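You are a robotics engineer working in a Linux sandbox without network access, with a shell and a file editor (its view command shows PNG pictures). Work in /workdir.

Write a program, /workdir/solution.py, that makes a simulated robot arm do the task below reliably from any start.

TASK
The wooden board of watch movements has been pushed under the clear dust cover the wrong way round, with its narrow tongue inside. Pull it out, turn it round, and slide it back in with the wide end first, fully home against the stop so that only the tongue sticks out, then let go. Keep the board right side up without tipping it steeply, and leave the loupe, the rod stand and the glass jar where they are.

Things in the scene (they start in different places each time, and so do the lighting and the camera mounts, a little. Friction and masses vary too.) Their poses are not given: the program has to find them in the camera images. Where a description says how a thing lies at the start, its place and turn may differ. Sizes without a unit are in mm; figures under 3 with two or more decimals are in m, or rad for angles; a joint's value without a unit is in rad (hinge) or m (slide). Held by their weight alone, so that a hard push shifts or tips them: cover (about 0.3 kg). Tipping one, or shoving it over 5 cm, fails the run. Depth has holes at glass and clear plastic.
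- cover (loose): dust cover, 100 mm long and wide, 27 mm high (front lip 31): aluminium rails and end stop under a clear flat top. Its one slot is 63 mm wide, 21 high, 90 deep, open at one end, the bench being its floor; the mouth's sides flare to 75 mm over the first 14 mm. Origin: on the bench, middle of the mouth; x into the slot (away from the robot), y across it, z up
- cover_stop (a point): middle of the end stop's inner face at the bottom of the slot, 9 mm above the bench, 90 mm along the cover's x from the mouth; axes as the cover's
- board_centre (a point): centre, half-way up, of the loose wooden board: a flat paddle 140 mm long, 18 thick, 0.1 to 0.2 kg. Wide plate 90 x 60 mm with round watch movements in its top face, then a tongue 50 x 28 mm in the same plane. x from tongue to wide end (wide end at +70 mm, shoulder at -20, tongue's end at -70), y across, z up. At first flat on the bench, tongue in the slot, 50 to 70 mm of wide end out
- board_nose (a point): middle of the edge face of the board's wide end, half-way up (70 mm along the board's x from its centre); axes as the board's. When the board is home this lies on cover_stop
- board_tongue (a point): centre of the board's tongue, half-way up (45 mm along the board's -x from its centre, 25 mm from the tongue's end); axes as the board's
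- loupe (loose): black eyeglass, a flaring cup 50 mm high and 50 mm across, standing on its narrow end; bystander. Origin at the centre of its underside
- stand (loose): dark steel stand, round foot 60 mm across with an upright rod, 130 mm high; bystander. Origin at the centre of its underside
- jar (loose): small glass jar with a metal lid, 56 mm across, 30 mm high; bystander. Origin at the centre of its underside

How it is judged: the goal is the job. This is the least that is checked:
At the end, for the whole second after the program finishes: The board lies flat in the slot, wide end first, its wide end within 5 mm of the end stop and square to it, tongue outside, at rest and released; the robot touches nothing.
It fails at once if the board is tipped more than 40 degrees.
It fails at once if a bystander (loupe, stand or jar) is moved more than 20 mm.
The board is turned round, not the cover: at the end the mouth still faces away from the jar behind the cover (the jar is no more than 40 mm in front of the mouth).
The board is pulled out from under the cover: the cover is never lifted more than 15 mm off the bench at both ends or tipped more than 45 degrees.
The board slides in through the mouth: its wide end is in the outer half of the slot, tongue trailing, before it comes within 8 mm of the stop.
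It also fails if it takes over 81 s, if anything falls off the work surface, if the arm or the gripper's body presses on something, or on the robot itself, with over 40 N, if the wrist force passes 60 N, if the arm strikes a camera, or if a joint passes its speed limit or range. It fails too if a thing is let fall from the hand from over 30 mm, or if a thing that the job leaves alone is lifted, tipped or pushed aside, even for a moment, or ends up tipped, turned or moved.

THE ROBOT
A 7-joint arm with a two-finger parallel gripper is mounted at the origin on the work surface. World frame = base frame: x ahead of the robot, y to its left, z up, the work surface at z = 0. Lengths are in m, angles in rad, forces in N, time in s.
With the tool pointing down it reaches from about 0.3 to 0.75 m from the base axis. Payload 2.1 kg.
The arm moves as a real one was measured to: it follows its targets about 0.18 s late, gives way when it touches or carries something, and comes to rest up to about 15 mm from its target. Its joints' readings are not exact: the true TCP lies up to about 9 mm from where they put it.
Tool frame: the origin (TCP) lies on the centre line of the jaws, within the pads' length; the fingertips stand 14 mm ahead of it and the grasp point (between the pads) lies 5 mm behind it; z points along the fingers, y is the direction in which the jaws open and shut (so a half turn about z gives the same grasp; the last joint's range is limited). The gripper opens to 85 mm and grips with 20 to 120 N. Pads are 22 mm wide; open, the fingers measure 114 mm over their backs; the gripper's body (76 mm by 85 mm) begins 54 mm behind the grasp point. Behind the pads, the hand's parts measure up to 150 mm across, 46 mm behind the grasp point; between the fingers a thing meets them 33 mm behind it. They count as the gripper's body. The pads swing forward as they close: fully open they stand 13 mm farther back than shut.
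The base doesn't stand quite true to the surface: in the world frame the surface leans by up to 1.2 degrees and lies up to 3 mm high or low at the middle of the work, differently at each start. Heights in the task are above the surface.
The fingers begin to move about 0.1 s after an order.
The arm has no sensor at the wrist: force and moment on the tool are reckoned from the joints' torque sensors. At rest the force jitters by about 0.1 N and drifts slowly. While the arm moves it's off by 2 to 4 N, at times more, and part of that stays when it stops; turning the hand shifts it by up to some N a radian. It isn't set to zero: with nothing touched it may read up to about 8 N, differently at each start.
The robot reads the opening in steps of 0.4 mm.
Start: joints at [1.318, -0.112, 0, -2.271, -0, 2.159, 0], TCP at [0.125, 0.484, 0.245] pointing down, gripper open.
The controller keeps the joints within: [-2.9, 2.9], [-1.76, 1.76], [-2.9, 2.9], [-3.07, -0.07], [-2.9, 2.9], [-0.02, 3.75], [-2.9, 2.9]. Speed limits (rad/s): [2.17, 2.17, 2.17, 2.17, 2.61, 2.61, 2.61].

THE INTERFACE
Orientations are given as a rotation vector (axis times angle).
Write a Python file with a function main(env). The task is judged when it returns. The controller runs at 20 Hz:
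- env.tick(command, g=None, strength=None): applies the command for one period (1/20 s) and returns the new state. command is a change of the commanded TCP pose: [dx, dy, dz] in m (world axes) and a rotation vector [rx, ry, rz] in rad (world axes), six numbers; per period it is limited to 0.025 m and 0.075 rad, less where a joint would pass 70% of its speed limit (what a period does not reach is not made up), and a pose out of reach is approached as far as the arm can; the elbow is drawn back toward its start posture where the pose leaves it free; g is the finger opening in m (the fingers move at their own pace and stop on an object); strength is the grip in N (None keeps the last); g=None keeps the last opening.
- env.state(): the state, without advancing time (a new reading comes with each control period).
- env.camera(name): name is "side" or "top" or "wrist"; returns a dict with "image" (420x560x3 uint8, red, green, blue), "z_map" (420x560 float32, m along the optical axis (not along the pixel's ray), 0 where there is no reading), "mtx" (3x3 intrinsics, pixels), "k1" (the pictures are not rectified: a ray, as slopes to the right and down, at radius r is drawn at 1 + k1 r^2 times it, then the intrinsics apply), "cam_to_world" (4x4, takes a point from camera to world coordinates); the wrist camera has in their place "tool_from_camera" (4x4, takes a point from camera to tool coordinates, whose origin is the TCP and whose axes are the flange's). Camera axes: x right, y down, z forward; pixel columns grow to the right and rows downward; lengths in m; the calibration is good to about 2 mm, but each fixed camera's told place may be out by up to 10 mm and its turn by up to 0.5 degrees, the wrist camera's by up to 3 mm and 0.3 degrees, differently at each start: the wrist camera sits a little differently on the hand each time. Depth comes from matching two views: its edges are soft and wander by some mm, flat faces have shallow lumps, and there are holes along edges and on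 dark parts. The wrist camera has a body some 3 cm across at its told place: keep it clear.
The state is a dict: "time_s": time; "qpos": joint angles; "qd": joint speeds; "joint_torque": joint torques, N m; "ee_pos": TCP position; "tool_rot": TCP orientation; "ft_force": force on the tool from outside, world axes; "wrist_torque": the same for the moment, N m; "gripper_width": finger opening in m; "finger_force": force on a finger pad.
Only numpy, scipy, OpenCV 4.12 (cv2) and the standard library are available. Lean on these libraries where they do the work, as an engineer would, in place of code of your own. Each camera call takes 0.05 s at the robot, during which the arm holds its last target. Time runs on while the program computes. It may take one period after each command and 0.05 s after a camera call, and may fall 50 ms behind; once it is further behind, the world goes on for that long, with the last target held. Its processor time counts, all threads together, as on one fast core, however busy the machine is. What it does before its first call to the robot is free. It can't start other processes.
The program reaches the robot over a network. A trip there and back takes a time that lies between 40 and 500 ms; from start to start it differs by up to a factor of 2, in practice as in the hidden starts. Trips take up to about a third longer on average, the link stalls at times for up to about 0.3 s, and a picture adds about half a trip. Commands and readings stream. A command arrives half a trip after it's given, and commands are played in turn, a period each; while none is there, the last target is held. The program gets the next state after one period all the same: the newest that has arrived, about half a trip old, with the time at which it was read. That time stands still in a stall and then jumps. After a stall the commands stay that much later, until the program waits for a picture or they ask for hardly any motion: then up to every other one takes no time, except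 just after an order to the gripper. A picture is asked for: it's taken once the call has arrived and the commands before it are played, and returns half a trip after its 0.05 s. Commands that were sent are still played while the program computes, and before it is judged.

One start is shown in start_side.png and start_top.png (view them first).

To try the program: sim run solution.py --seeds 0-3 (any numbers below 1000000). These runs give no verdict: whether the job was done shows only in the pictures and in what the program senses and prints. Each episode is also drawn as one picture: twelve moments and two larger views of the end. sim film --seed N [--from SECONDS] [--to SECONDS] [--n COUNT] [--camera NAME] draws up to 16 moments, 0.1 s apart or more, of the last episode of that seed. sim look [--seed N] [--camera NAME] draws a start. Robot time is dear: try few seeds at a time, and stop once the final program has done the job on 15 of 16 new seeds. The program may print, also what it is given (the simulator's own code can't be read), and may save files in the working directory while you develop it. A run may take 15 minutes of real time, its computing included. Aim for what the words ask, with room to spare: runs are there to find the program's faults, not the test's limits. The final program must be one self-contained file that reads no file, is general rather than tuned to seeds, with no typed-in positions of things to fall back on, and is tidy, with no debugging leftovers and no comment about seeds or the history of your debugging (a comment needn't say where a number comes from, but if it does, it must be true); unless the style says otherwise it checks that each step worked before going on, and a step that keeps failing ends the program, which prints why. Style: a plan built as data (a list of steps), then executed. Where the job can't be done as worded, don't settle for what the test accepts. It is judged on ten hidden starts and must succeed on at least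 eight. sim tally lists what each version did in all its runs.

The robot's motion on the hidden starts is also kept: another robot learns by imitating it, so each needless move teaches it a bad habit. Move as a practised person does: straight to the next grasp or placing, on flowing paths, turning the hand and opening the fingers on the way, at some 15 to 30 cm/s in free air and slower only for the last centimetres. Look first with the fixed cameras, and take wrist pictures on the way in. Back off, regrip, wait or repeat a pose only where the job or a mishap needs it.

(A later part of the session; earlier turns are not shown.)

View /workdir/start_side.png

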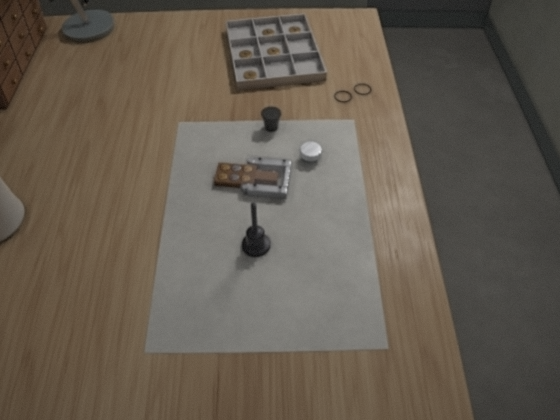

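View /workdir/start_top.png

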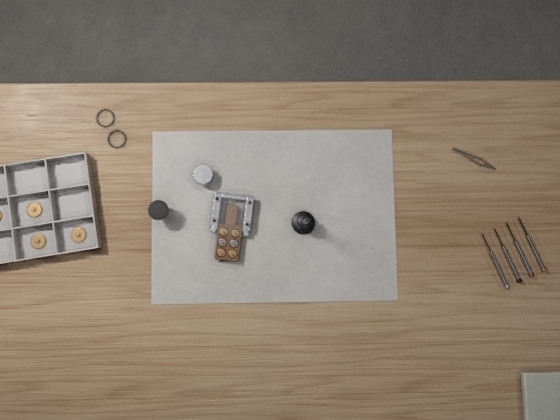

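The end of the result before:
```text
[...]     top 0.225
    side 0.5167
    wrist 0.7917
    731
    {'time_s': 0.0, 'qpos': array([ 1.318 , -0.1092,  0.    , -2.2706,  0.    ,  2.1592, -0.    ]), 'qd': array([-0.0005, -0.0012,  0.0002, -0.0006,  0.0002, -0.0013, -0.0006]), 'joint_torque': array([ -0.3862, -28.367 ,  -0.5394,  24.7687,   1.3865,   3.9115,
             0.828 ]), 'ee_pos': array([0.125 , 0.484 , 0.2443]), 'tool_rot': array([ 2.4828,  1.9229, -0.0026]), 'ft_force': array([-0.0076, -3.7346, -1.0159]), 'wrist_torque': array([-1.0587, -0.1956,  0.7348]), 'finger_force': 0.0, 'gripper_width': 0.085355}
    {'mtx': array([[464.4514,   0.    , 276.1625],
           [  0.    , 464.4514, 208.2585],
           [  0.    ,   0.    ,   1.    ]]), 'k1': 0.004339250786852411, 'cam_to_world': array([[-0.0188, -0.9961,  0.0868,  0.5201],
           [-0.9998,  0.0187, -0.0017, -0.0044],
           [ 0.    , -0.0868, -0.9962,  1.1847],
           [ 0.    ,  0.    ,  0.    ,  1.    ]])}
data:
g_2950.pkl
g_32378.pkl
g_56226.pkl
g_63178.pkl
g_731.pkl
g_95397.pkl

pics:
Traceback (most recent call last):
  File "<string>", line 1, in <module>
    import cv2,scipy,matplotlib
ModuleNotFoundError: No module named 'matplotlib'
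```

```bash
cd /workdir; i=0; for k in 95397 56226 63178 2950 32378 731; do mv data/g_$k.pkl data/s$i.pkl; i=$((i+1)); done
cat > v.py <<'E'
import pickle,numpy as np,cv2
def ortho(c,T,x0,x1,y0,y1,res,z):
    xs=np.arange(x1,x0,-res); ys=np.arange(y1,y0,-res)
    X,Y=np.meshgrid(xs,ys,indexing='ij')
    P=np.stack([X,Y,np.full_like(X,z)],-1)
    p=(P-T[:3,3])@T[:3,:3]
    s=p[...,:2]/p[...,2:]; s=s*(1+c['k1']*(s**2).sum(-1,keepdims=True))
    K=c['mtx']; u=(s[...,0]*K[0,0]+K[0,2]).astype('f4'); v=(s[...,1]*K[1,1]+K[1,2]).astype('f4')
    return u,v
def cloud(c,T):
    v,u=np.mgrid[:420,:560]; K=c['mtx']
    d=np.stack([(u-K[0,2])/K[0,0],(v-K[1,2])/K[1,1]],-1); s=d.copy()
    for _ in range(8): s=d/(1+c['k1']*(s**2).sum(-1,keepdims=True))
    z=c['z_map'][...,None]
    P=np.concatenate([s*z,z],-1)@T[:3,:3].T+T[:3,3]
    P[c['z_map']==0]=np.nan
    return P
if __name__=='__main__':
  rows=[]
  for i in range(6):
    d=pickle.load(open(f'data/s{i}.pkl','rb')); r=[]
    for n in('top','side'):
        c=d[n];T=c['cam_to_world']
        u,v=ortho(c,T,.33,.83,-.3,.3,.0013,.018)
        r.append(cv2.remap(c['image'][...,::-1],u,v,cv2.INTER_CUBIC))
        h=cloud(c,T)[...,2]
        hh=cv2.applyColorMap(np.nan_to_num(np.clip((h+.02)/.1*255,0,255)).astype('u1'),cv2.COLORMAP_JET); hh[np.isnan(h)]=0
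        r.append(cv2.remap(hh,u,v,cv2.INTER_NEAREST))
    rows.append(np.hstack(r))
  cv2.imwrite('a.png',np.vstack(rows[:3]));cv2.imwrite('b.png',np.vstack(rows[3:]))
E
python3 v.py; sim look --seed 0 --camera wrist
```

View /workdir/a.png

View /workdir/b.png

```text
picture: /workdir/pics/look_1.png
```

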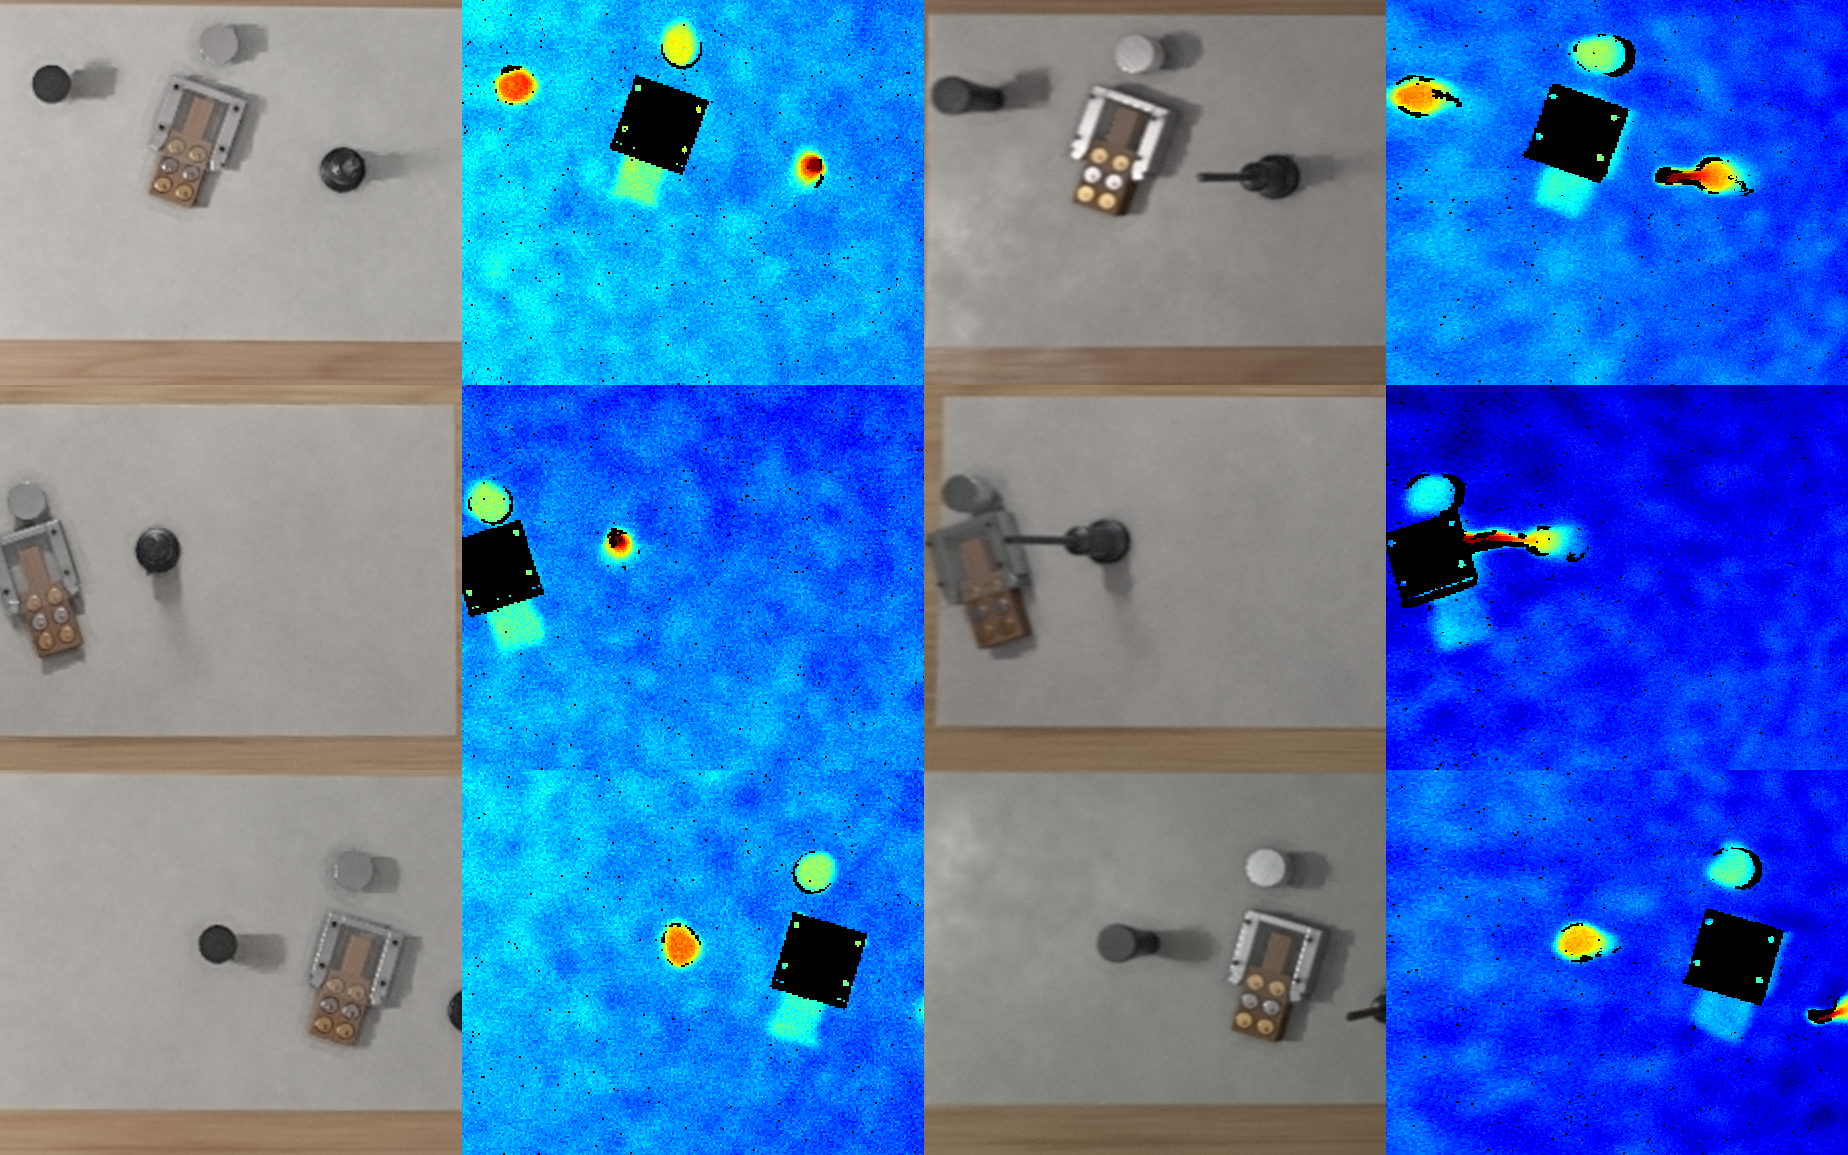

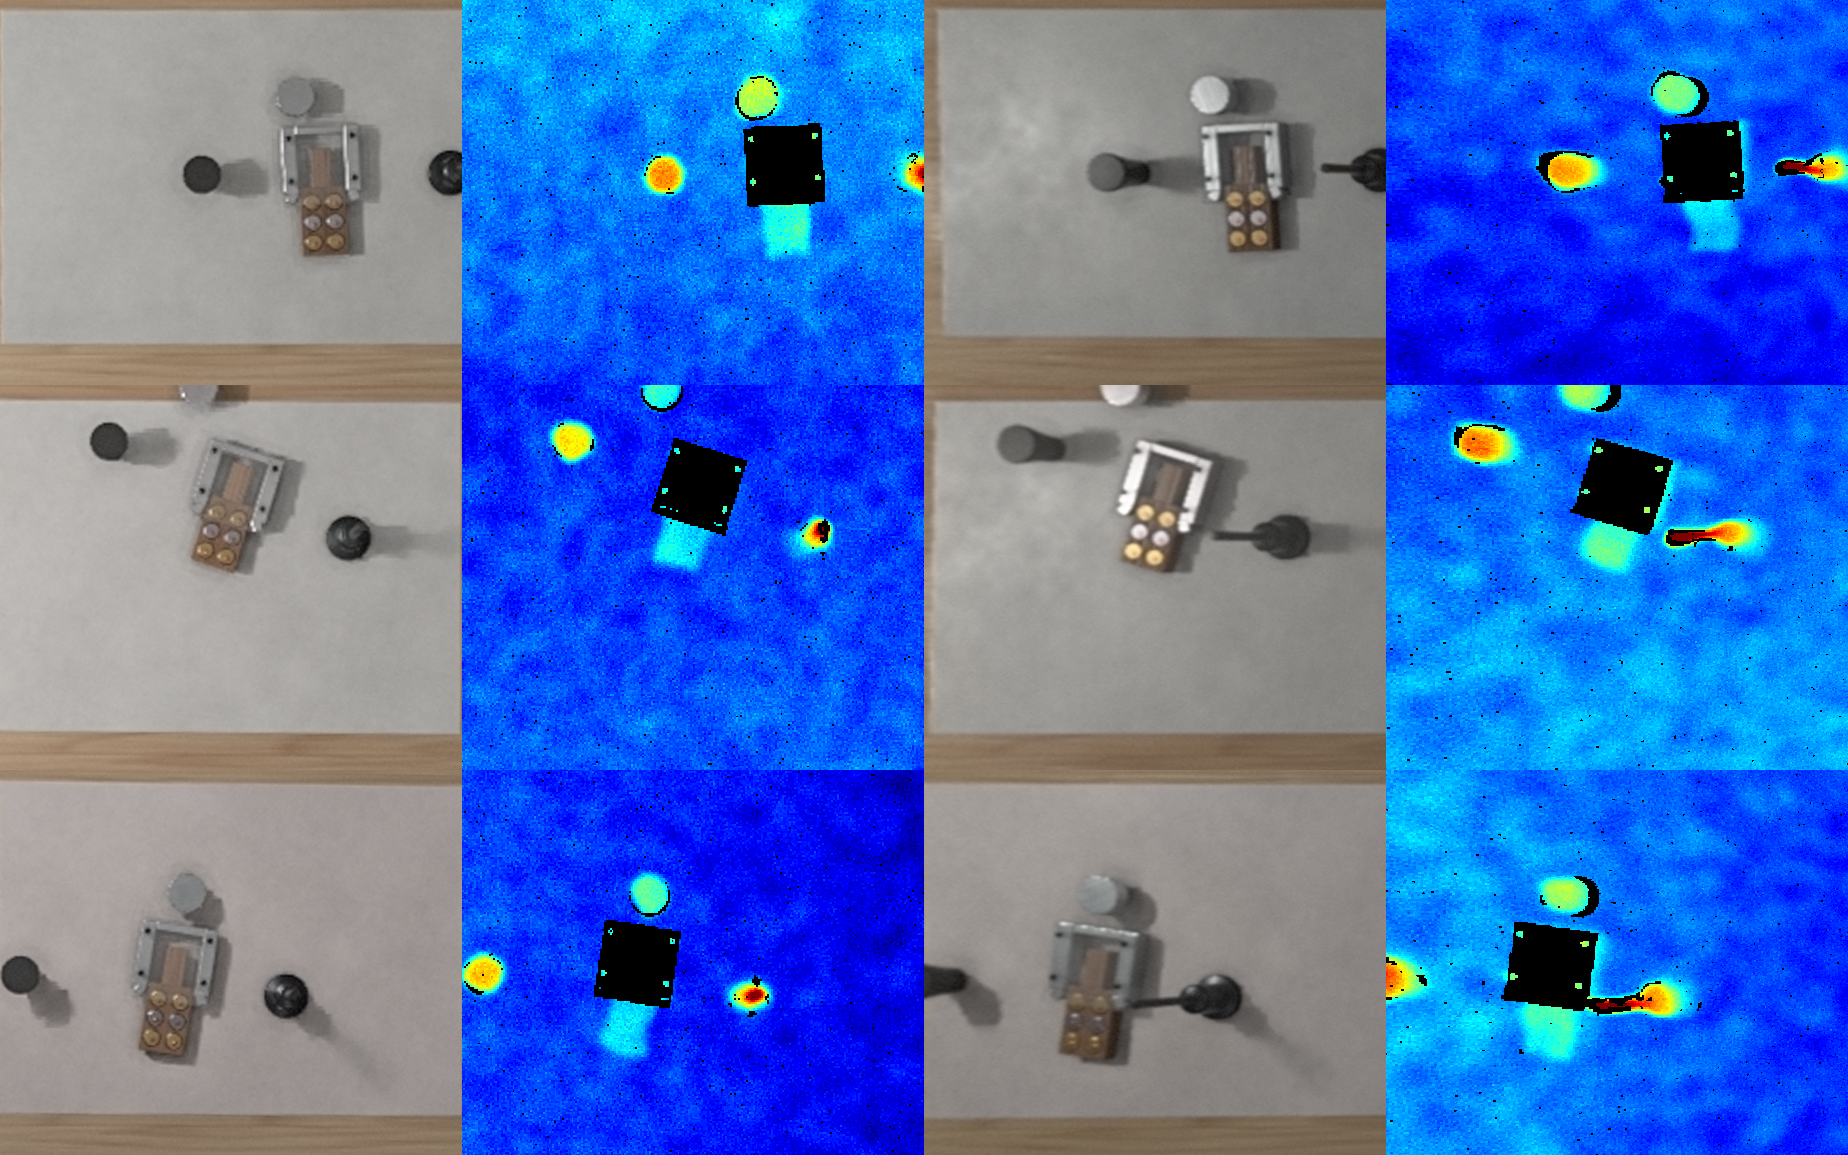

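```bash
cd /workdir; cat > e1.py <<'E'
import numpy as np, pickle, cv2
from scipy.spatial.transform import Rotation as R
def rays(c,uv):
    K=c['mtx']; d=(np.asarray(uv,float)-K[:2,2])/K[0,0]; s=d.copy()
    for _ in range(8): s=d/(1+c['k1']*(s**2).sum(-1,keepdims=True))
    return np.c_[s,np.ones(len(s))]
def down(y): return R.from_euler('z',y)*R.from_euler('x',np.pi)
def main(env):
    c=env.camera('top'); T=c['cam_to_world']; k=int(abs(T[0,3])*1e7)%100000
    m=cv2.morphologyEx((c['z_map']==0).astype('u1'),cv2.MORPH_OPEN,np.ones((3,3)))
    best=None
    for ct in cv2.findContours(m,cv2.RETR_EXTERNAL,cv2.CHAIN_APPROX_NONE)[0]:
        r=rays(c,ct[:,0])@T[:3,:3].T; P=T[:3,3]+r*((.027-T[2,3])/r[:,2:])
        ce,wh,a=cv2.minAreaRect(P[:,:2].astype('f4')); e=abs(wh[0]-.1)+abs(wh[1]-.1)
        if best is None or e<best[0]: best=(e,ce,wh,np.radians((a+45)%90-45))
    print(best); th=best[3]; ax=np.array([np.cos(th),np.sin(th)]); ay=np.array([-ax[1],ax[0]]); mouth=np.array(best[1])-.05*ax
    s=env.state(); cur=np.r_[s['ee_pos'],1.318]; log=[]; pics=[]
    def go(p,T,g=None):
        nonlocal cur
        a=cur.copy(); n=int(T*20)
        for i in range(1,n+1):
            u=i/n; q=a+(p-a)*(10*u**3-15*u**4+6*u**5); d=q-cur; cur=q
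            s=env.tick([d[0],d[1],d[2],0,0,d[3]],g); log.append((cur.copy(),s))
    def pic():
        c=env.camera('wrist'); pics.append((c,env.state()))
    pic()
    P=lambda x,y,z,w=0:np.r_[mouth+x*ax+y*ay,z,th+w]
    go(P(-.03,0,.15),2.5); go(cur,1); pic()
    go(P(-.03,0,.09),.7); go(cur,1); pic()
    go(P(-.04,0,.05),.7); go(cur,1); pic()
    go(P(-.13,0,.05),1,.06); go(cur,1); pic()
    for i in range(5): go(cur+np.r_[.002*ay,0,0],.1);go(cur,.4)
    for i in range(5): go(cur-np.r_[.002*ay,0,0],.1);go(cur,.4)
    for i in range(5): go(cur+np.r_[.002*ax,0,0],.1);go(cur,.4)
    go(cur+[0,0,0,1.2],1.6,.028); go(cur,1); pic()
    go(cur-[0,0,0,1.2],1.6,0); go(cur,1); pic()
    f0=log[-1][1]['ft_force'][2]
    for i in range(140):
        go(cur-[0,0,.0006,0],.05)
        if log[-1][1]['ft_force'][2]-f0>10: break
    go(cur,.5); pic()
    go(cur+[0,0,.03,0],.8)
    pickle.dump((log,pics),open('/workdir/data/e1_%d.pkl'%k,'wb'))
E
sim run e1.py --seeds 0; cat > v1.py <<'E'
import pickle,numpy as np,cv2
from scipy.spatial.transform import Rotation as R
from v import *
from e1 import down
np.set_printoptions(precision=1,suppress=True,linewidth=200,floatmode='fixed')
log,pics=pickle.load(open('data/e1_95397.pkl','rb'))
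for i,(c,s) in enumerate(log):
    if i%5==4: print(i,'%.2f'%s['time_s'],c[:3]*1e3,(s['ee_pos']-c[:3])*1e3,(R.from_rotvec(s['tool_rot'])*down(c[3]).inv()).as_rotvec()*1e3,s['ft_force'],'%.1f'%(s['gripper_width']*1e3))
o=[]
for c,s in pics[1:]:
    T=np.eye(4);T[:3,:3]=R.from_rotvec(s['tool_rot']).as_matrix();T[:3,3]=s['ee_pos'];T=T@c['tool_from_camera']
    h=cloud(c,T)[...,2]
    hh=cv2.applyColorMap(np.nan_to_num(np.clip((h+.02)/.06*255,0,255)).astype('u1'),cv2.COLORMAP_JET); hh[np.isnan(h)]=0
    o.append(np.vstack([c['image'][...,::-1],hh]))
cv2.imwrite('a.png',np.hstack(o[:3]));cv2.imwrite('b.png',np.hstack([o[3],o[4],o[6]]))
E
python3 v1.py
```

View /workdir/a.png

View /workdir/b.png

```text
seed 0: ran (30.69 s)
  peaks (forces smoothed over 0.04 s; joint_speed as a share of its limit): {'wrist_N': 13.91, 'joint_speed': 0.49}
  printed:
    (0.002620647847652424, (0.6672201752662659, 0.04356534034013748), (0.10056562721729279, 0.10205502063035965), np.float64(-0.3465994969133435))
seed 0 drawn, picture: /workdir/pics/film_7_0.png
1 run
4 0.68 [129.0 480.5 243.4] [-4.0  3.5  0.8] [-2.0  0.5 14.2] [ 2.7  3.3 -5.5] 85.4
9 0.94 [152.1 460.1 238.8] [-26.2  23.5   5.2] [-2.5  1.0 94.5] [ 2.2  3.3 -5.3] 85.4
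14 1.19 [201.2 416.6 228.9] [-58.3  55.6   8.4] [-14.1   8.8 217.8] [ 1.6  5.3 -5.7] 85.4
19 1.43 [273.3 352.8 214.3] [-88.6  88.3  12.9] [-15.7  19.8 335.9] [ 1.7  6.4 -6.6] 85.4
24 1.68 [358.5 277.4 197.1] [-101.5  101.6   18.0] [-11.3  20.4 398.8] [ 2.6  5.4 -6.7] 85.4
29 1.93 [443.8 201.9 179.9] [-105.6   98.7   21.9] [  1.1  16.2 411.3] [ 4.8  3.7 -6.6] 85.4
34 2.19 [515.8 138.1 165.4] [-101.6   78.4   22.1] [  9.2   2.0 367.5] [ 4.7  1.8 -6.3] 85.4
39 2.44 [564.9  94.7 155.5] [-80.4  54.1  17.8] [  8.5  -0.7 273.1] [ 4.6  0.8 -6.5] 85.4
44 2.68 [588.0  74.3 150.8] [-46.8  27.6   9.2] [  2.6  -6.9 159.6] [ 5.3 -0.5 -6.7] 85.4
49 2.94 [592.0  70.7 150.0] [-14.6   1.9  -0.4] [ -9.8 -14.1  57.8] [ 6.2 -0.7 -5.9] 85.4
54 3.19 [592.0  70.7 150.0] [-4.1 -3.3 -3.2] [-11.0 -12.8  23.6] [ 6.2 -1.2 -7.0] 85.4
59 3.44 [592.0  70.7 150.0] [-3.0  0.0 -3.2] [ -2.1 -12.3  17.4] [ 5.6 -1.9 -6.4] 85.4
64 3.69 [592.0  70.7 150.0] [-2.8  1.5 -4.0] [  6.1 -10.5  13.8] [ 5.3 -1.7 -6.5] 85.4
69 3.94 [592.0  70.7 150.0] [-2.5  2.1 -4.6] [10.0 -9.3 12.1] [ 5.1 -1.8 -6.4] 85.4
74 4.47 [592.0  70.7 135.2] [-2.1  2.3  9.6] [10.5 -8.2 11.7] [ 5.2 -1.5 -6.4] 85.4
79 4.71 [592.0  70.7  98.7] [-3.1  2.9 43.3] [12.0 -3.0 11.8] [ 5.6 -1.0 -4.4] 85.4
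84 4.95 [592.0  70.7  90.0] [-2.5  1.5 24.9] [ 5.5  5.3 11.2] [ 5.0 -0.5 -6.4] 85.4
89 5.22 [592.0  70.7  90.0] [-2.9  1.0 -4.4] [-0.6 13.2 12.5] [ 4.1 -2.2 -5.4] 85.4
94 5.45 [592.0  70.7  90.0] [-2.7  1.6 -5.4] [ 4.0 13.0 11.5] [ 4.2 -2.2 -4.8] 85.4
99 5.71 [592.0  70.7  90.0] [-2.7  1.6 -5.8] [ 4.8 13.1 11.0] [ 4.3 -2.3 -5.0] 85.4
104 6.22 [591.9  70.8  89.9] [-2.7  1.7 -6.3] [ 5.0 13.5 10.9] [ 4.4 -2.1 -5.2] 85.4
109 6.47 [588.5  72.0  75.3] [0.8 0.5 8.2] [ 5.3 13.4 11.0] [ 4.4 -2.0 -5.1] 85.4
114 6.72 [583.2  73.9  52.8] [ 6.0 -0.1 28.7] [ 7.1 10.1 10.6] [ 4.7 -1.6 -4.7] 85.4
119 6.97 [582.6  74.1  50.0] [ 1.2  1.4 10.4] [ 6.3  9.2 10.4] [ 4.0 -0.4 -5.1] 85.4
124 7.22 [582.6  74.1  50.0] [-1.5  2.2 -2.5] [ 4.0 12.9 10.9] [ 4.3 -0.1 -5.7] 85.4
129 7.47 [582.6  74.1  50.0] [-1.2  1.8 -2.6] [ 4.2 12.2 10.6] [ 4.5 -0.5 -5.6] 85.4
134 7.72 [582.6  74.1  50.0] [-1.2  1.7 -2.7] [ 4.2 12.2 10.5] [ 4.8 -0.1 -5.5] 85.4
139 8.24 [581.8  74.4  50.0] [-0.5  1.5 -2.9] [ 4.4 12.3 10.5] [ 4.7 -0.2 -5.4] 85.4
144 8.49 [562.7  81.3  50.0] [18.7 -5.2 -2.9] [ 4.3 12.3 10.5] [ 5.0 -0.4 -5.6] 69.9
149 8.74 [524.8  95.0  50.0] [ 50.2 -14.7  -6.4] [ 4.6 12.9  8.9] [ 6.5 -1.0 -6.0] 59.9
154 8.98 [500.2 103.9  50.0] [ 45.7 -12.1 -10.0] [ 6.1 16.0  7.2] [ 5.7 -2.3 -5.9] 59.9
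159 9.24 [497.9 104.7  50.0] [13.5  0.7 -7.8] [ 6.0 17.3  9.1] [ 4.6 -1.5 -5.7] 59.9
164 9.45 [497.9 104.7  50.0] [ 3.4  2.2 -5.5] [ 6.2 16.7  9.4] [ 5.7 -1.5 -6.1] 59.9
169 9.73 [497.9 104.7  50.0] [ 2.8  2.0 -5.2] [ 6.3 16.2  9.3] [ 6.2 -1.5 -6.4] 59.9
174 9.98 [497.9 104.7  50.0] [ 2.8  2.0 -5.2] [ 5.9 16.1  9.3] [ 6.1 -1.7 -6.2] 59.9
179 10.50 [498.6 106.6  50.0] [ 2.1  0.0 -5.2] [ 5.3 15.9  9.3] [ 6.1 -1.6 -6.0] 59.9
184 10.77 [498.6 106.6  50.0] [ 2.1  0.2 -5.2] [ 5.0 15.9  8.9] [ 5.9 -1.6 -5.9] 59.9
189 11.01 [499.3 108.5  50.0] [ 1.2 -0.8 -5.2] [ 5.0 15.8  8.9] [ 5.8 -1.8 -6.0] 59.9
194 11.25 [499.3 108.5  50.0] [ 1.1 -0.4 -5.2] [ 4.9 15.7  8.8] [ 5.5 -2.2 -6.1] 59.9
199 11.51 [500.0 110.4  50.0] [ 0.2 -1.0 -5.2] [ 5.1 15.7  9.0] [ 5.1 -2.2 -6.4] 59.9
204 11.75 [500.0 110.4  50.0] [ 0.2 -0.6 -5.2] [ 5.0 15.6  8.8] [ 5.2 -2.5 -6.3] 59.9
209 12.02 [500.6 112.2  50.0] [-0.7 -1.3 -5.2] [ 5.3 15.6  8.9] [ 5.7 -2.4 -6.6] 59.9
214 12.26 [500.6 112.2  50.0] [-0.8 -0.9 -5.2] [ 5.2 15.5  8.7] [ 5.5 -2.3 -6.5] 59.9
219 12.50 [501.3 114.1  50.0] [-1.7 -1.7 -5.2] [ 5.5 15.4  8.8] [ 5.4 -2.2 -6.2] 59.9
224 12.76 [501.3 114.1  50.0] [-1.8 -1.4 -5.2] [ 5.4 15.4  8.6] [ 5.4 -2.1 -6.1] 59.9
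229 13.02 [500.6 112.2  50.0] [-1.3  1.6 -5.2] [ 5.7 15.3  8.7] [ 5.8 -2.3 -6.1] 59.9
234 13.26 [500.6 112.2  50.0] [-1.3  1.6 -5.2] [ 5.7 15.3  8.7] [ 5.7 -2.4 -6.1] 59.9
239 13.51 [500.0 110.4  50.0] [-0.6  3.5 -5.2] [ 5.7 15.3  8.7] [ 5.6 -2.3 -6.1] 59.9
244 13.76 [500.0 110.4  50.0] [-0.6  3.5 -5.2] [ 5.7 15.3  8.7] [ 5.6 -2.3 -6.2] 59.9
249 14.01 [499.3 108.5  50.0] [ 0.0  5.4 -5.2] [ 5.7 15.4  8.7] [ 5.5 -2.3 -6.1] 59.9
254 14.26 [499.3 108.5  50.0] [ 0.1  5.1 -5.2] [ 5.7 15.3  8.0] [ 5.3 -2.0 -6.1] 59.9
259 14.52 [498.6 106.6  50.0] [ 1.1  5.7 -5.2] [ 5.7 15.3  5.6] [ 5.1 -1.7 -6.0] 59.9
264 14.76 [498.6 106.6  50.0] [ 1.1  5.4 -5.2] [ 5.7 15.3  5.0] [ 5.2 -1.6 -6.2] 59.9
269 15.02 [497.9 104.7  50.0] [ 2.1  6.1 -5.2] [ 5.4 15.2  3.0] [ 5.1 -1.3 -6.1] 59.9
274 15.26 [497.9 104.7  50.0] [ 2.2  5.7 -5.2] [ 5.4 15.3  2.5] [ 5.1 -1.2 -5.9] 59.9
279 15.50 [499.8 104.0  50.0] [ 0.5  5.2 -5.2] [ 5.1 15.3  0.6] [ 5.0 -1.4 -6.3] 59.9
284 15.76 [499.8 104.0  50.0] [ 0.6  5.0 -5.2] [ 5.1 15.3  0.3] [ 5.2 -1.1 -6.2] 59.9
289 16.01 [501.7 103.4  50.0] [-1.2  4.9 -5.2] [ 4.9 15.2 -0.7] [ 4.7 -0.7 -6.3] 59.9
294 16.26 [501.7 103.4  50.0] [-1.1  4.7 -5.2] [ 4.8 15.2 -1.1] [ 4.6 -0.6 -6.1] 59.9
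299 16.52 [503.6 102.7  50.0] [-2.8  4.6 -5.2] [ 4.6 15.2 -2.2] [ 4.5 -0.6 -6.1] 59.9
304 16.77 [503.6 102.7  50.0] [-2.7  4.3 -5.2] [ 4.6 15.0 -2.6] [ 4.5 -0.6 -6.4] 59.9
309 17.01 [505.4 102.0  50.0] [-4.4  4.3 -5.2] [ 4.4 14.9 -3.6] [ 4.8 -0.9 -6.4] 59.9
314 17.26 [505.4 102.0  50.0] [-4.3  4.1 -5.2] [ 4.4 14.7 -3.9] [ 4.7 -0.8 -6.3] 59.9
319 17.51 [507.3 101.3  50.0] [-6.0  4.0 -5.2] [ 4.2 14.5 -5.0] [ 4.7 -1.6 -6.7] 59.9
324 17.76 [507.3 101.3  50.0] [-5.9  3.8 -5.2] [ 4.2 14.3 -5.3] [ 4.3 -1.2 -6.6] 59.9
329 18.01 [507.3 101.3  50.0] [-5.4  3.1 -4.9] [ 4.1 13.7 -9.1] [ 4.5 -1.2 -6.5] 59.9
334 18.27 [507.3 101.3  50.0] [-5.4  3.1 -4.9] [  3.2  13.7 -93.9] [ 4.5 -1.1 -6.8] 45.7
339 18.51 [507.3 101.3  50.0] [-5.3  2.6 -4.9] [  -2.6   12.5 -298.7] [ 4.9 -1.3 -5.8] 28.2
344 18.75 [507.3 101.3  50.0] [-5.2  2.3 -4.9] [  -3.7   12.2 -459.9] [ 3.9  0.2 -7.1] 28.2
349 19.02 [507.3 101.3  50.0] [-4.9  1.6 -4.6] [  -2.3   12.0 -445.0] [ 5.5  0.4 -7.0] 28.2
354 19.27 [507.3 101.3  50.0] [-4.5  1.6 -4.1] [   0.1   11.1 -301.6] [ 4.7  3.6 -7.1] 28.2
359 19.51 [507.3 101.3  50.0] [-4.3  1.9 -3.6] [   1.9   10.1 -120.2] [ 3.9  3.6 -7.4] 28.2
364 19.76 [507.3 101.3  50.0] [-4.3  2.2 -3.6] [  2.5   9.9 -37.6] [ 4.3  4.5 -6.2] 28.2
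369 20.02 [507.3 101.3  50.0] [-4.3  2.2 -3.6] [  2.6   9.9 -25.4] [ 4.2  4.6 -6.1] 28.2
374 20.26 [507.3 101.3  50.0] [-4.3  2.2 -3.6] [  2.5   9.9 -22.7] [ 4.3  4.8 -6.0] 28.2
379 20.52 [507.3 101.3  50.0] [-4.3  1.4 -3.7] [  0.3   9.7 -20.8] [ 4.6  4.5 -5.9] 28.2
384 21.02 [507.3 101.3  50.0] [-4.3  1.0 -4.0] [-3.3  9.4 17.4] [ 4.8  4.8 -5.8] 26.6
389 21.27 [507.3 101.3  50.0] [-4.1 -0.4 -4.1] [ -4.5   9.8 194.9] [ 4.7  5.0 -5.3] 0.0
394 21.52 [507.3 101.3  50.0] [-4.1 -2.0 -4.5] [ -2.5  11.5 396.5] [ 4.8  5.5 -6.1] 0.0
399 21.77 [507.3 101.3  50.0] [-4.5 -1.2 -4.9] [ -3.0  12.6 470.3] [ 6.1  4.3 -6.4] 0.0
404 22.02 [507.3 101.3  50.0] [-4.6 -0.8 -4.9] [ -4.9  12.5 379.3] [ 5.3  1.7 -6.0] 0.0
409 22.27 [507.3 101.3  50.0] [-4.4 -0.9 -4.6] [ -7.0  11.1 187.3] [ 4.6  0.8 -6.6] 0.0
414 22.52 [507.3 101.3  50.0] [-4.1 -1.4 -4.4] [-8.0 10.1 52.0] [ 5.4  1.0 -6.2] 0.0
419 22.77 [507.3 101.3  50.0] [-4.1 -1.7 -4.4] [-8.2 10.0 24.8] [ 5.4  0.2 -6.6] 0.0
424 23.02 [507.3 101.3  50.0] [-4.1 -1.7 -4.4] [-8.2 10.0 21.1] [ 5.5  0.2 -6.5] 0.0
429 23.27 [507.3 101.3  50.0] [-4.1 -1.7 -4.4] [-8.2 10.0 19.8] [ 5.5  0.1 -6.7] 0.0
434 23.78 [507.3 101.3  48.2] [-4.2 -1.2 -2.6] [-8.0 10.0 18.2] [ 5.4 -0.4 -6.5] 0.0
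439 24.02 [507.3 101.3  45.2] [-4.2 -1.0  0.4] [-7.4 10.2 18.0] [ 5.5 -0.3 -6.8] 0.0
444 24.06 [507.3 101.3  42.2] [-4.3 -1.0  3.3] [-7.2 10.2 17.9] [ 5.4 -0.5 -6.9] 0.0
449 24.52 [507.3 101.3  39.2] [-4.1 -0.7  6.3] [-5.1  9.9 16.8] [ 5.5 -0.8 -6.7] 0.0
454 24.78 [507.3 101.3  36.2] [-4.0 -0.4  8.1] [-3.9  9.2 16.3] [ 4.9 -0.3 -6.1] 0.0
459 25.02 [507.3 101.3  33.2] [-4.2 -0.4  8.0] [-3.3  9.5 15.7] [ 5.3 -0.8 -5.7] 0.0
464 25.28 [507.3 101.3  30.2] [-4.5 -0.3  7.7] [-2.6  9.7 15.0] [ 5.1 -1.0 -5.8] 0.0
469 25.52 [507.3 101.3  27.2] [-4.6 -0.3  7.8] [-2.0  9.8 14.5] [ 5.2 -0.7 -5.4] 0.0
474 25.78 [507.3 101.3  24.2] [-4.9 -0.2  7.8] [-1.5  9.8 13.9] [ 5.3 -0.8 -4.5] 0.0
479 26.02 [507.3 101.3  21.2] [-5.1 -0.2  7.9] [-1.0  9.9 13.4] [ 5.2 -0.8 -3.9] 0.0
484 26.28 [507.3 101.3  18.2] [-5.4 -0.1  7.8] [-0.6 10.0 13.0] [ 5.1 -1.2 -4.6] 0.0
489 26.53 [507.3 101.3  15.2] [-5.7 -0.1  7.8] [-0.2 10.0 12.6] [ 4.8 -1.7 -4.4] 0.0
494 26.77 [507.3 101.3  12.2] [-5.7 -0.1 10.1] [ 0.4  9.8 12.1] [ 2.2 -2.7  0.5] -0.0
499 26.92 [507.3 101.3   9.2] [-5.7 -0.1 13.1] [ 0.8  9.9 11.8] [ 2.0 -2.8  0.5] -0.0
504 27.27 [507.3 101.3   6.2] [-5.7 -0.1 16.1] [ 1.6 10.1 11.1] [ 1.9 -2.7  2.0] -0.0
509 27.52 [507.3 101.3   3.8] [-5.7 -0.1 18.4] [ 2.1 10.2 10.6] [ 1.1 -2.9  4.1] -0.0
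514 27.77 [507.3 101.3   3.8] [-5.7 -0.1 18.4] [ 2.6 10.3 10.2] [ 0.3 -3.1  6.2] -0.0
519 28.28 [507.3 101.3   3.9] [-5.7 -0.1 18.3] [ 3.0 10.4  9.6] [-0.6 -3.2  7.9] -0.0
524 28.42 [507.3 101.3  12.1] [-5.7 -0.1 10.1] [ 3.0 10.4  9.6] [-0.6 -3.1  8.0] -0.0
529 28.79 [507.3 101.3  28.4] [-5.7 -0.1 -6.3] [ 3.0 10.4  9.6] [-0.4 -3.2  8.0] -0.0
534 29.04 [507.3 101.3  33.8] [ -5.7  -0.1 -11.6] [ 2.8 10.2  9.7] [ 0.4 -3.1  3.9] -0.0
```

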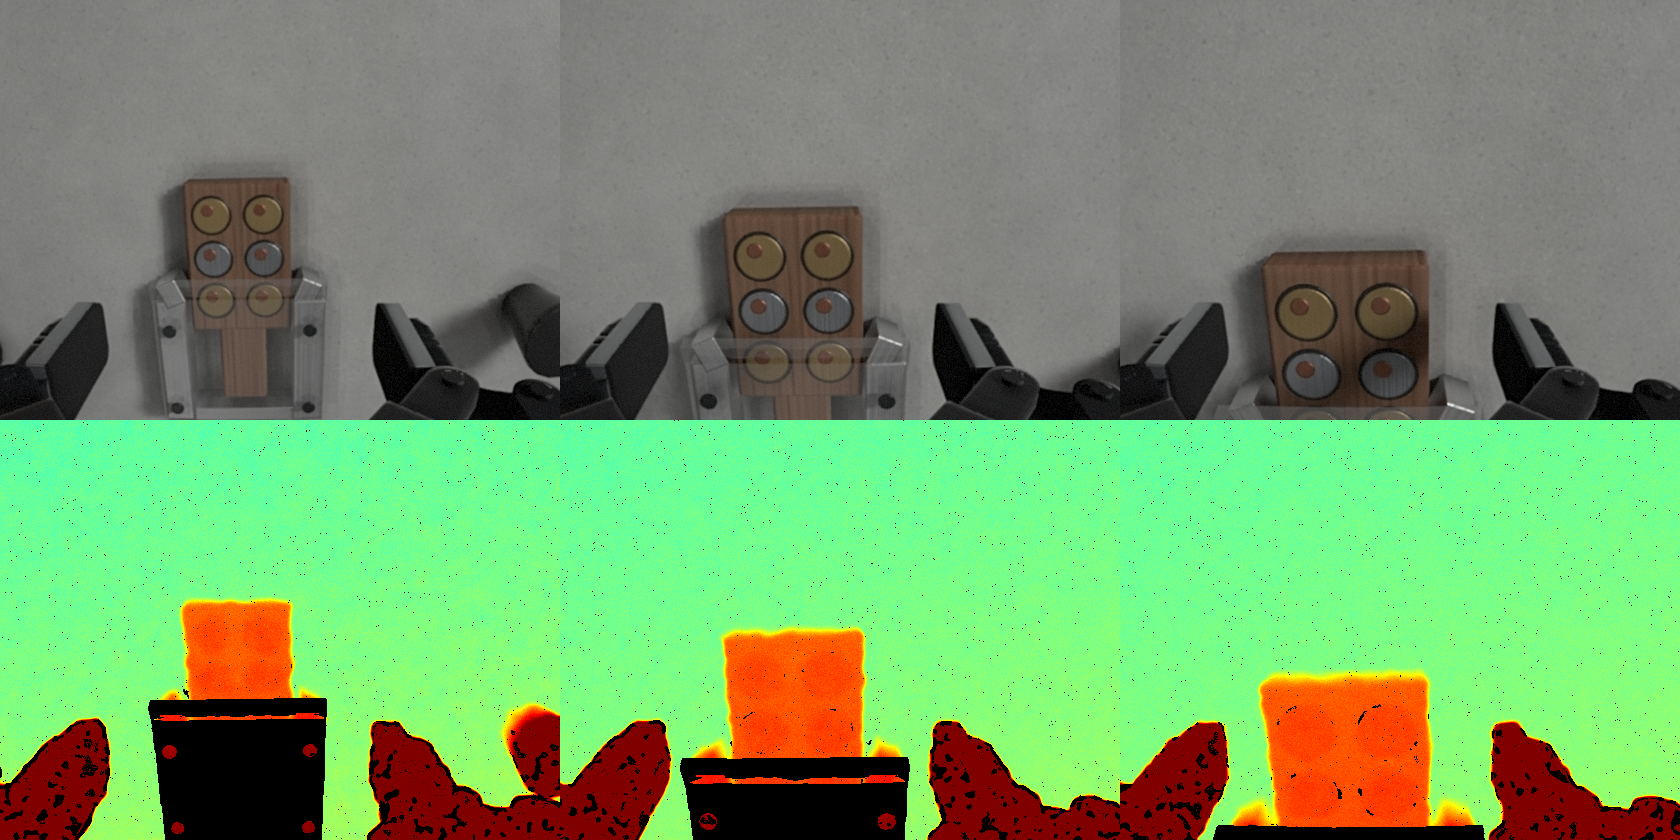

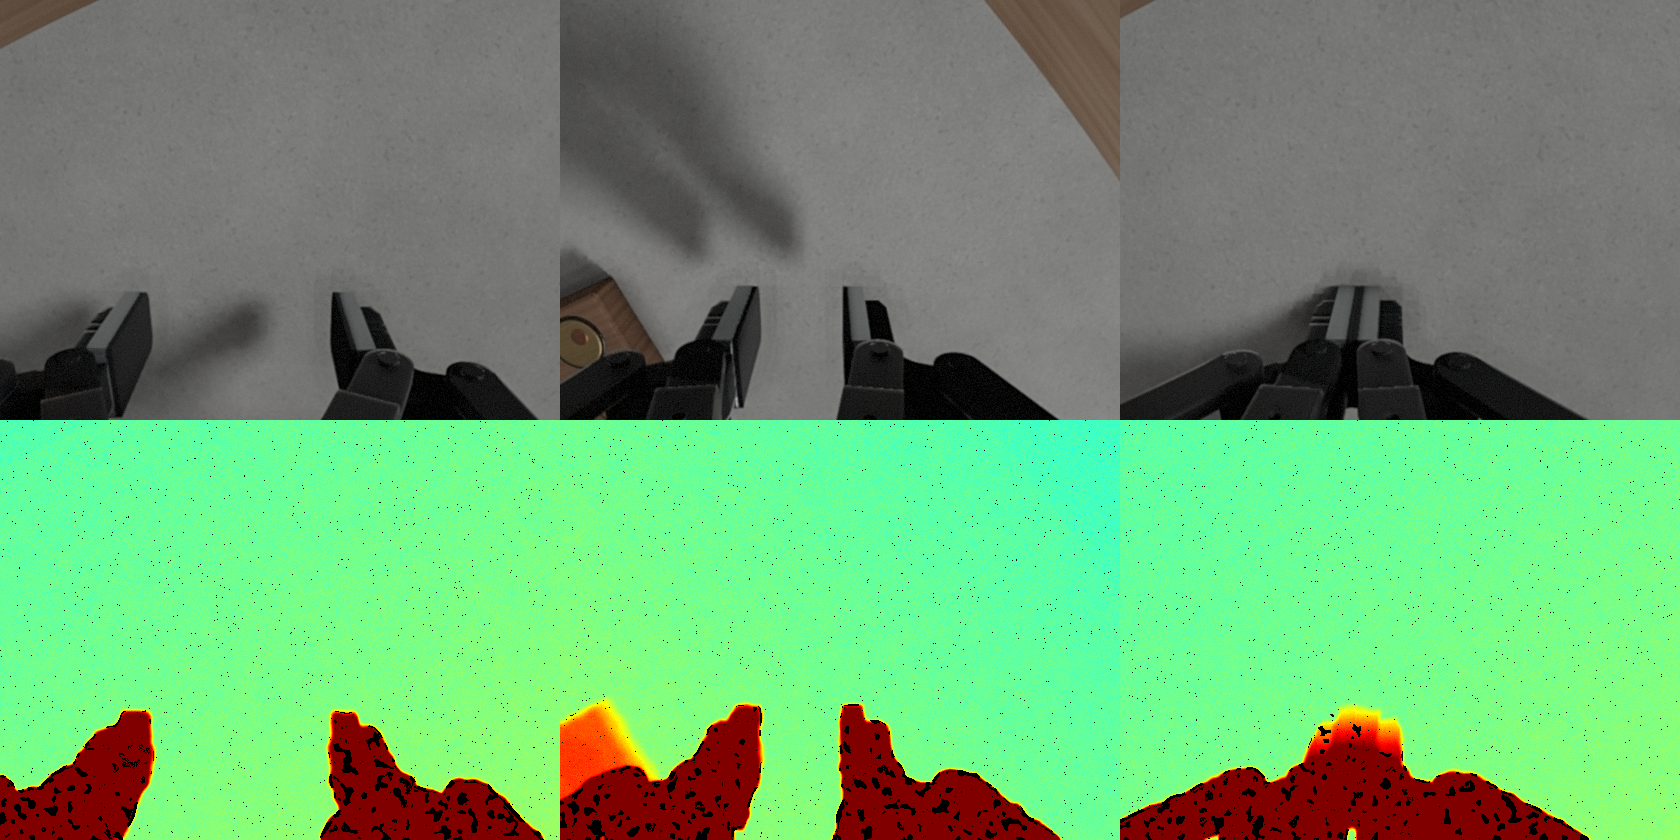

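```bash
cd /workdir; cat > kin.py <<'E'
import numpy as np,cv2
from scipy.spatial.transform import Rotation as R
DH=[(0,.333,0),(0,0,-1),(0,.316,1),(.0825,0,1),(-.0825,.384,-1),(0,0,1),(.088,.107,1)]
def fk(q,L=0.):
    T=np.eye(4);z=[];o=[]
    for (a,d,al),t in zip(DH,q):
        ca,sa=(1,0) if al==0 else (0,al); c,s=np.cos(t),np.sin(t)
        T=T@np.array([[c,-s,0,a],[s*ca,c*ca,-sa,-sa*d],[s*sa,c*sa,ca,ca*d],[0,0,0,1]]); z.append(T[:3,2]);o.append(T[:3,3])
    z=np.array(z);o=np.array(o);p=T[:3,3]+L*T[:3,2]
    return p,T[:3,:3],np.vstack([np.cross(z,p-o).T,z.T])
def plot(rows,fn,W=1800,H=170):
    im=[]
    cols=[(255,0,0),(0,160,0),(0,0,255),(0,0,0),(200,0,200),(0,170,200),(200,170,0)]
    t0=min(np.min(t) for _,r in rows for t,y in r);t1=max(np.max(t) for _,r in rows for t,y in r)
    for name,r in rows:
        a=np.full((H,W,3),255,'u1'); lo=min(np.nanmin(y) for t,y in r);hi=max(np.nanmax(y) for t,y in r)+1e-9
        Y=lambda y:(H-5-(np.nan_to_num(y)-lo)/(hi-lo)*(H-10)); X=lambda t:(np.asarray(t)-t0)/(t1-t0)*W
        for k in range(int(t0)+1,int(t1)+1): cv2.line(a,(int(X(k)),0),(int(X(k)),H),(225,)*3); cv2.putText(a,str(k),(int(X(k)),H-3),0,.35,(90,)*3)
        cv2.line(a,(0,int(Y(0))),(W,int(Y(0))),(180,)*3)
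        for (t,y),c in zip(r,cols): cv2.polylines(a,[np.c_[X(t),Y(y)].astype('i4')],False,c,1,cv2.LINE_AA)
        cv2.putText(a,'%s [%.2f, %.2f]'%(name,lo,hi),(3,13),0,.5,(0,0,0)); a[-1]=0; im.append(a)
    cv2.imwrite(fn,np.vstack(im))
E
cat > v2.py <<'E'
import pickle
from kin import *
from e1 import down
np.set_printoptions(precision=4,suppress=True,linewidth=200)
log,pics=pickle.load(open('data/e1_95397.pkl','rb'))
for i in (0,70,200,370):
    s=log[i][1];p,M,J=fk(s['qpos']);print(M.T@(s['ee_pos']-p),(R.from_matrix(M).inv()*R.from_rotvec(s['tool_rot'])).as_rotvec(),s['qpos'])
L=(M.T@(s['ee_pos']-p))[2]
q0=np.array([1.318,-.112,0,-2.271,0,2.159,0]);q=q0.copy();Q=[]
for c,s in log:
    for _ in range(4):
        p,M,J=fk(q,L);e=np.r_[c[:3]-p,(down(c[3])*R.from_matrix(M).inv()).as_rotvec()];P=np.linalg.pinv(J)
        q=q+P@e+(np.eye(7)-P@J)@(q0-q)*.1
    Q.append(q)
Q=np.array(Q);q=np.array([s['qpos'] for c,s in log]);t=np.array([s['time_s'] for c,s in log])
print(Q[[70,200,370]])
m=t>3.2
plot([('q%d'%(i+1),[(t[m],Q[m,i]*1e3),(t[m],q[m,i]*1e3)]) for i in range(7)],'a.png')
plot([('q%d'%(i+1),[(t[8:],np.clip((Q[:-8,i]-q[8:,i])*1e3,-30,30))]) for i in range(7)],'b.png')
E
python3 v2.py
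```

View /workdir/a.png

```text
[ 0.     -0.      0.1594] [ 0.  0. -0.] [ 1.318  -0.1092  0.     -2.2705 -0.      2.1593 -0.    ]
[-0.     -0.      0.1594] [ 0. -0.  0.] [ 0.3677  0.2927 -0.2573 -2.0408  0.114   2.3305  0.3778]
[-0.     -0.      0.1594] [ 0. -0.  0.] [ 0.2361  0.2999 -0.0213 -2.3445  0.0298  2.6299  0.5272]
[ 0.     -0.      0.1594] [0. 0. 0.] [ 0.0642  0.2999  0.1303 -2.3438 -0.0694  2.6311 -0.579 ]
[[ 0.6393  0.3322 -0.5467 -2.0164  0.2274  2.2901  0.3125]
 [ 0.7547  0.327  -0.5083 -2.3493  0.3166  2.6155  0.3398]
 [ 0.5355  0.3105 -0.3208 -2.3363  0.1959  2.6236 -0.795 ]]
```

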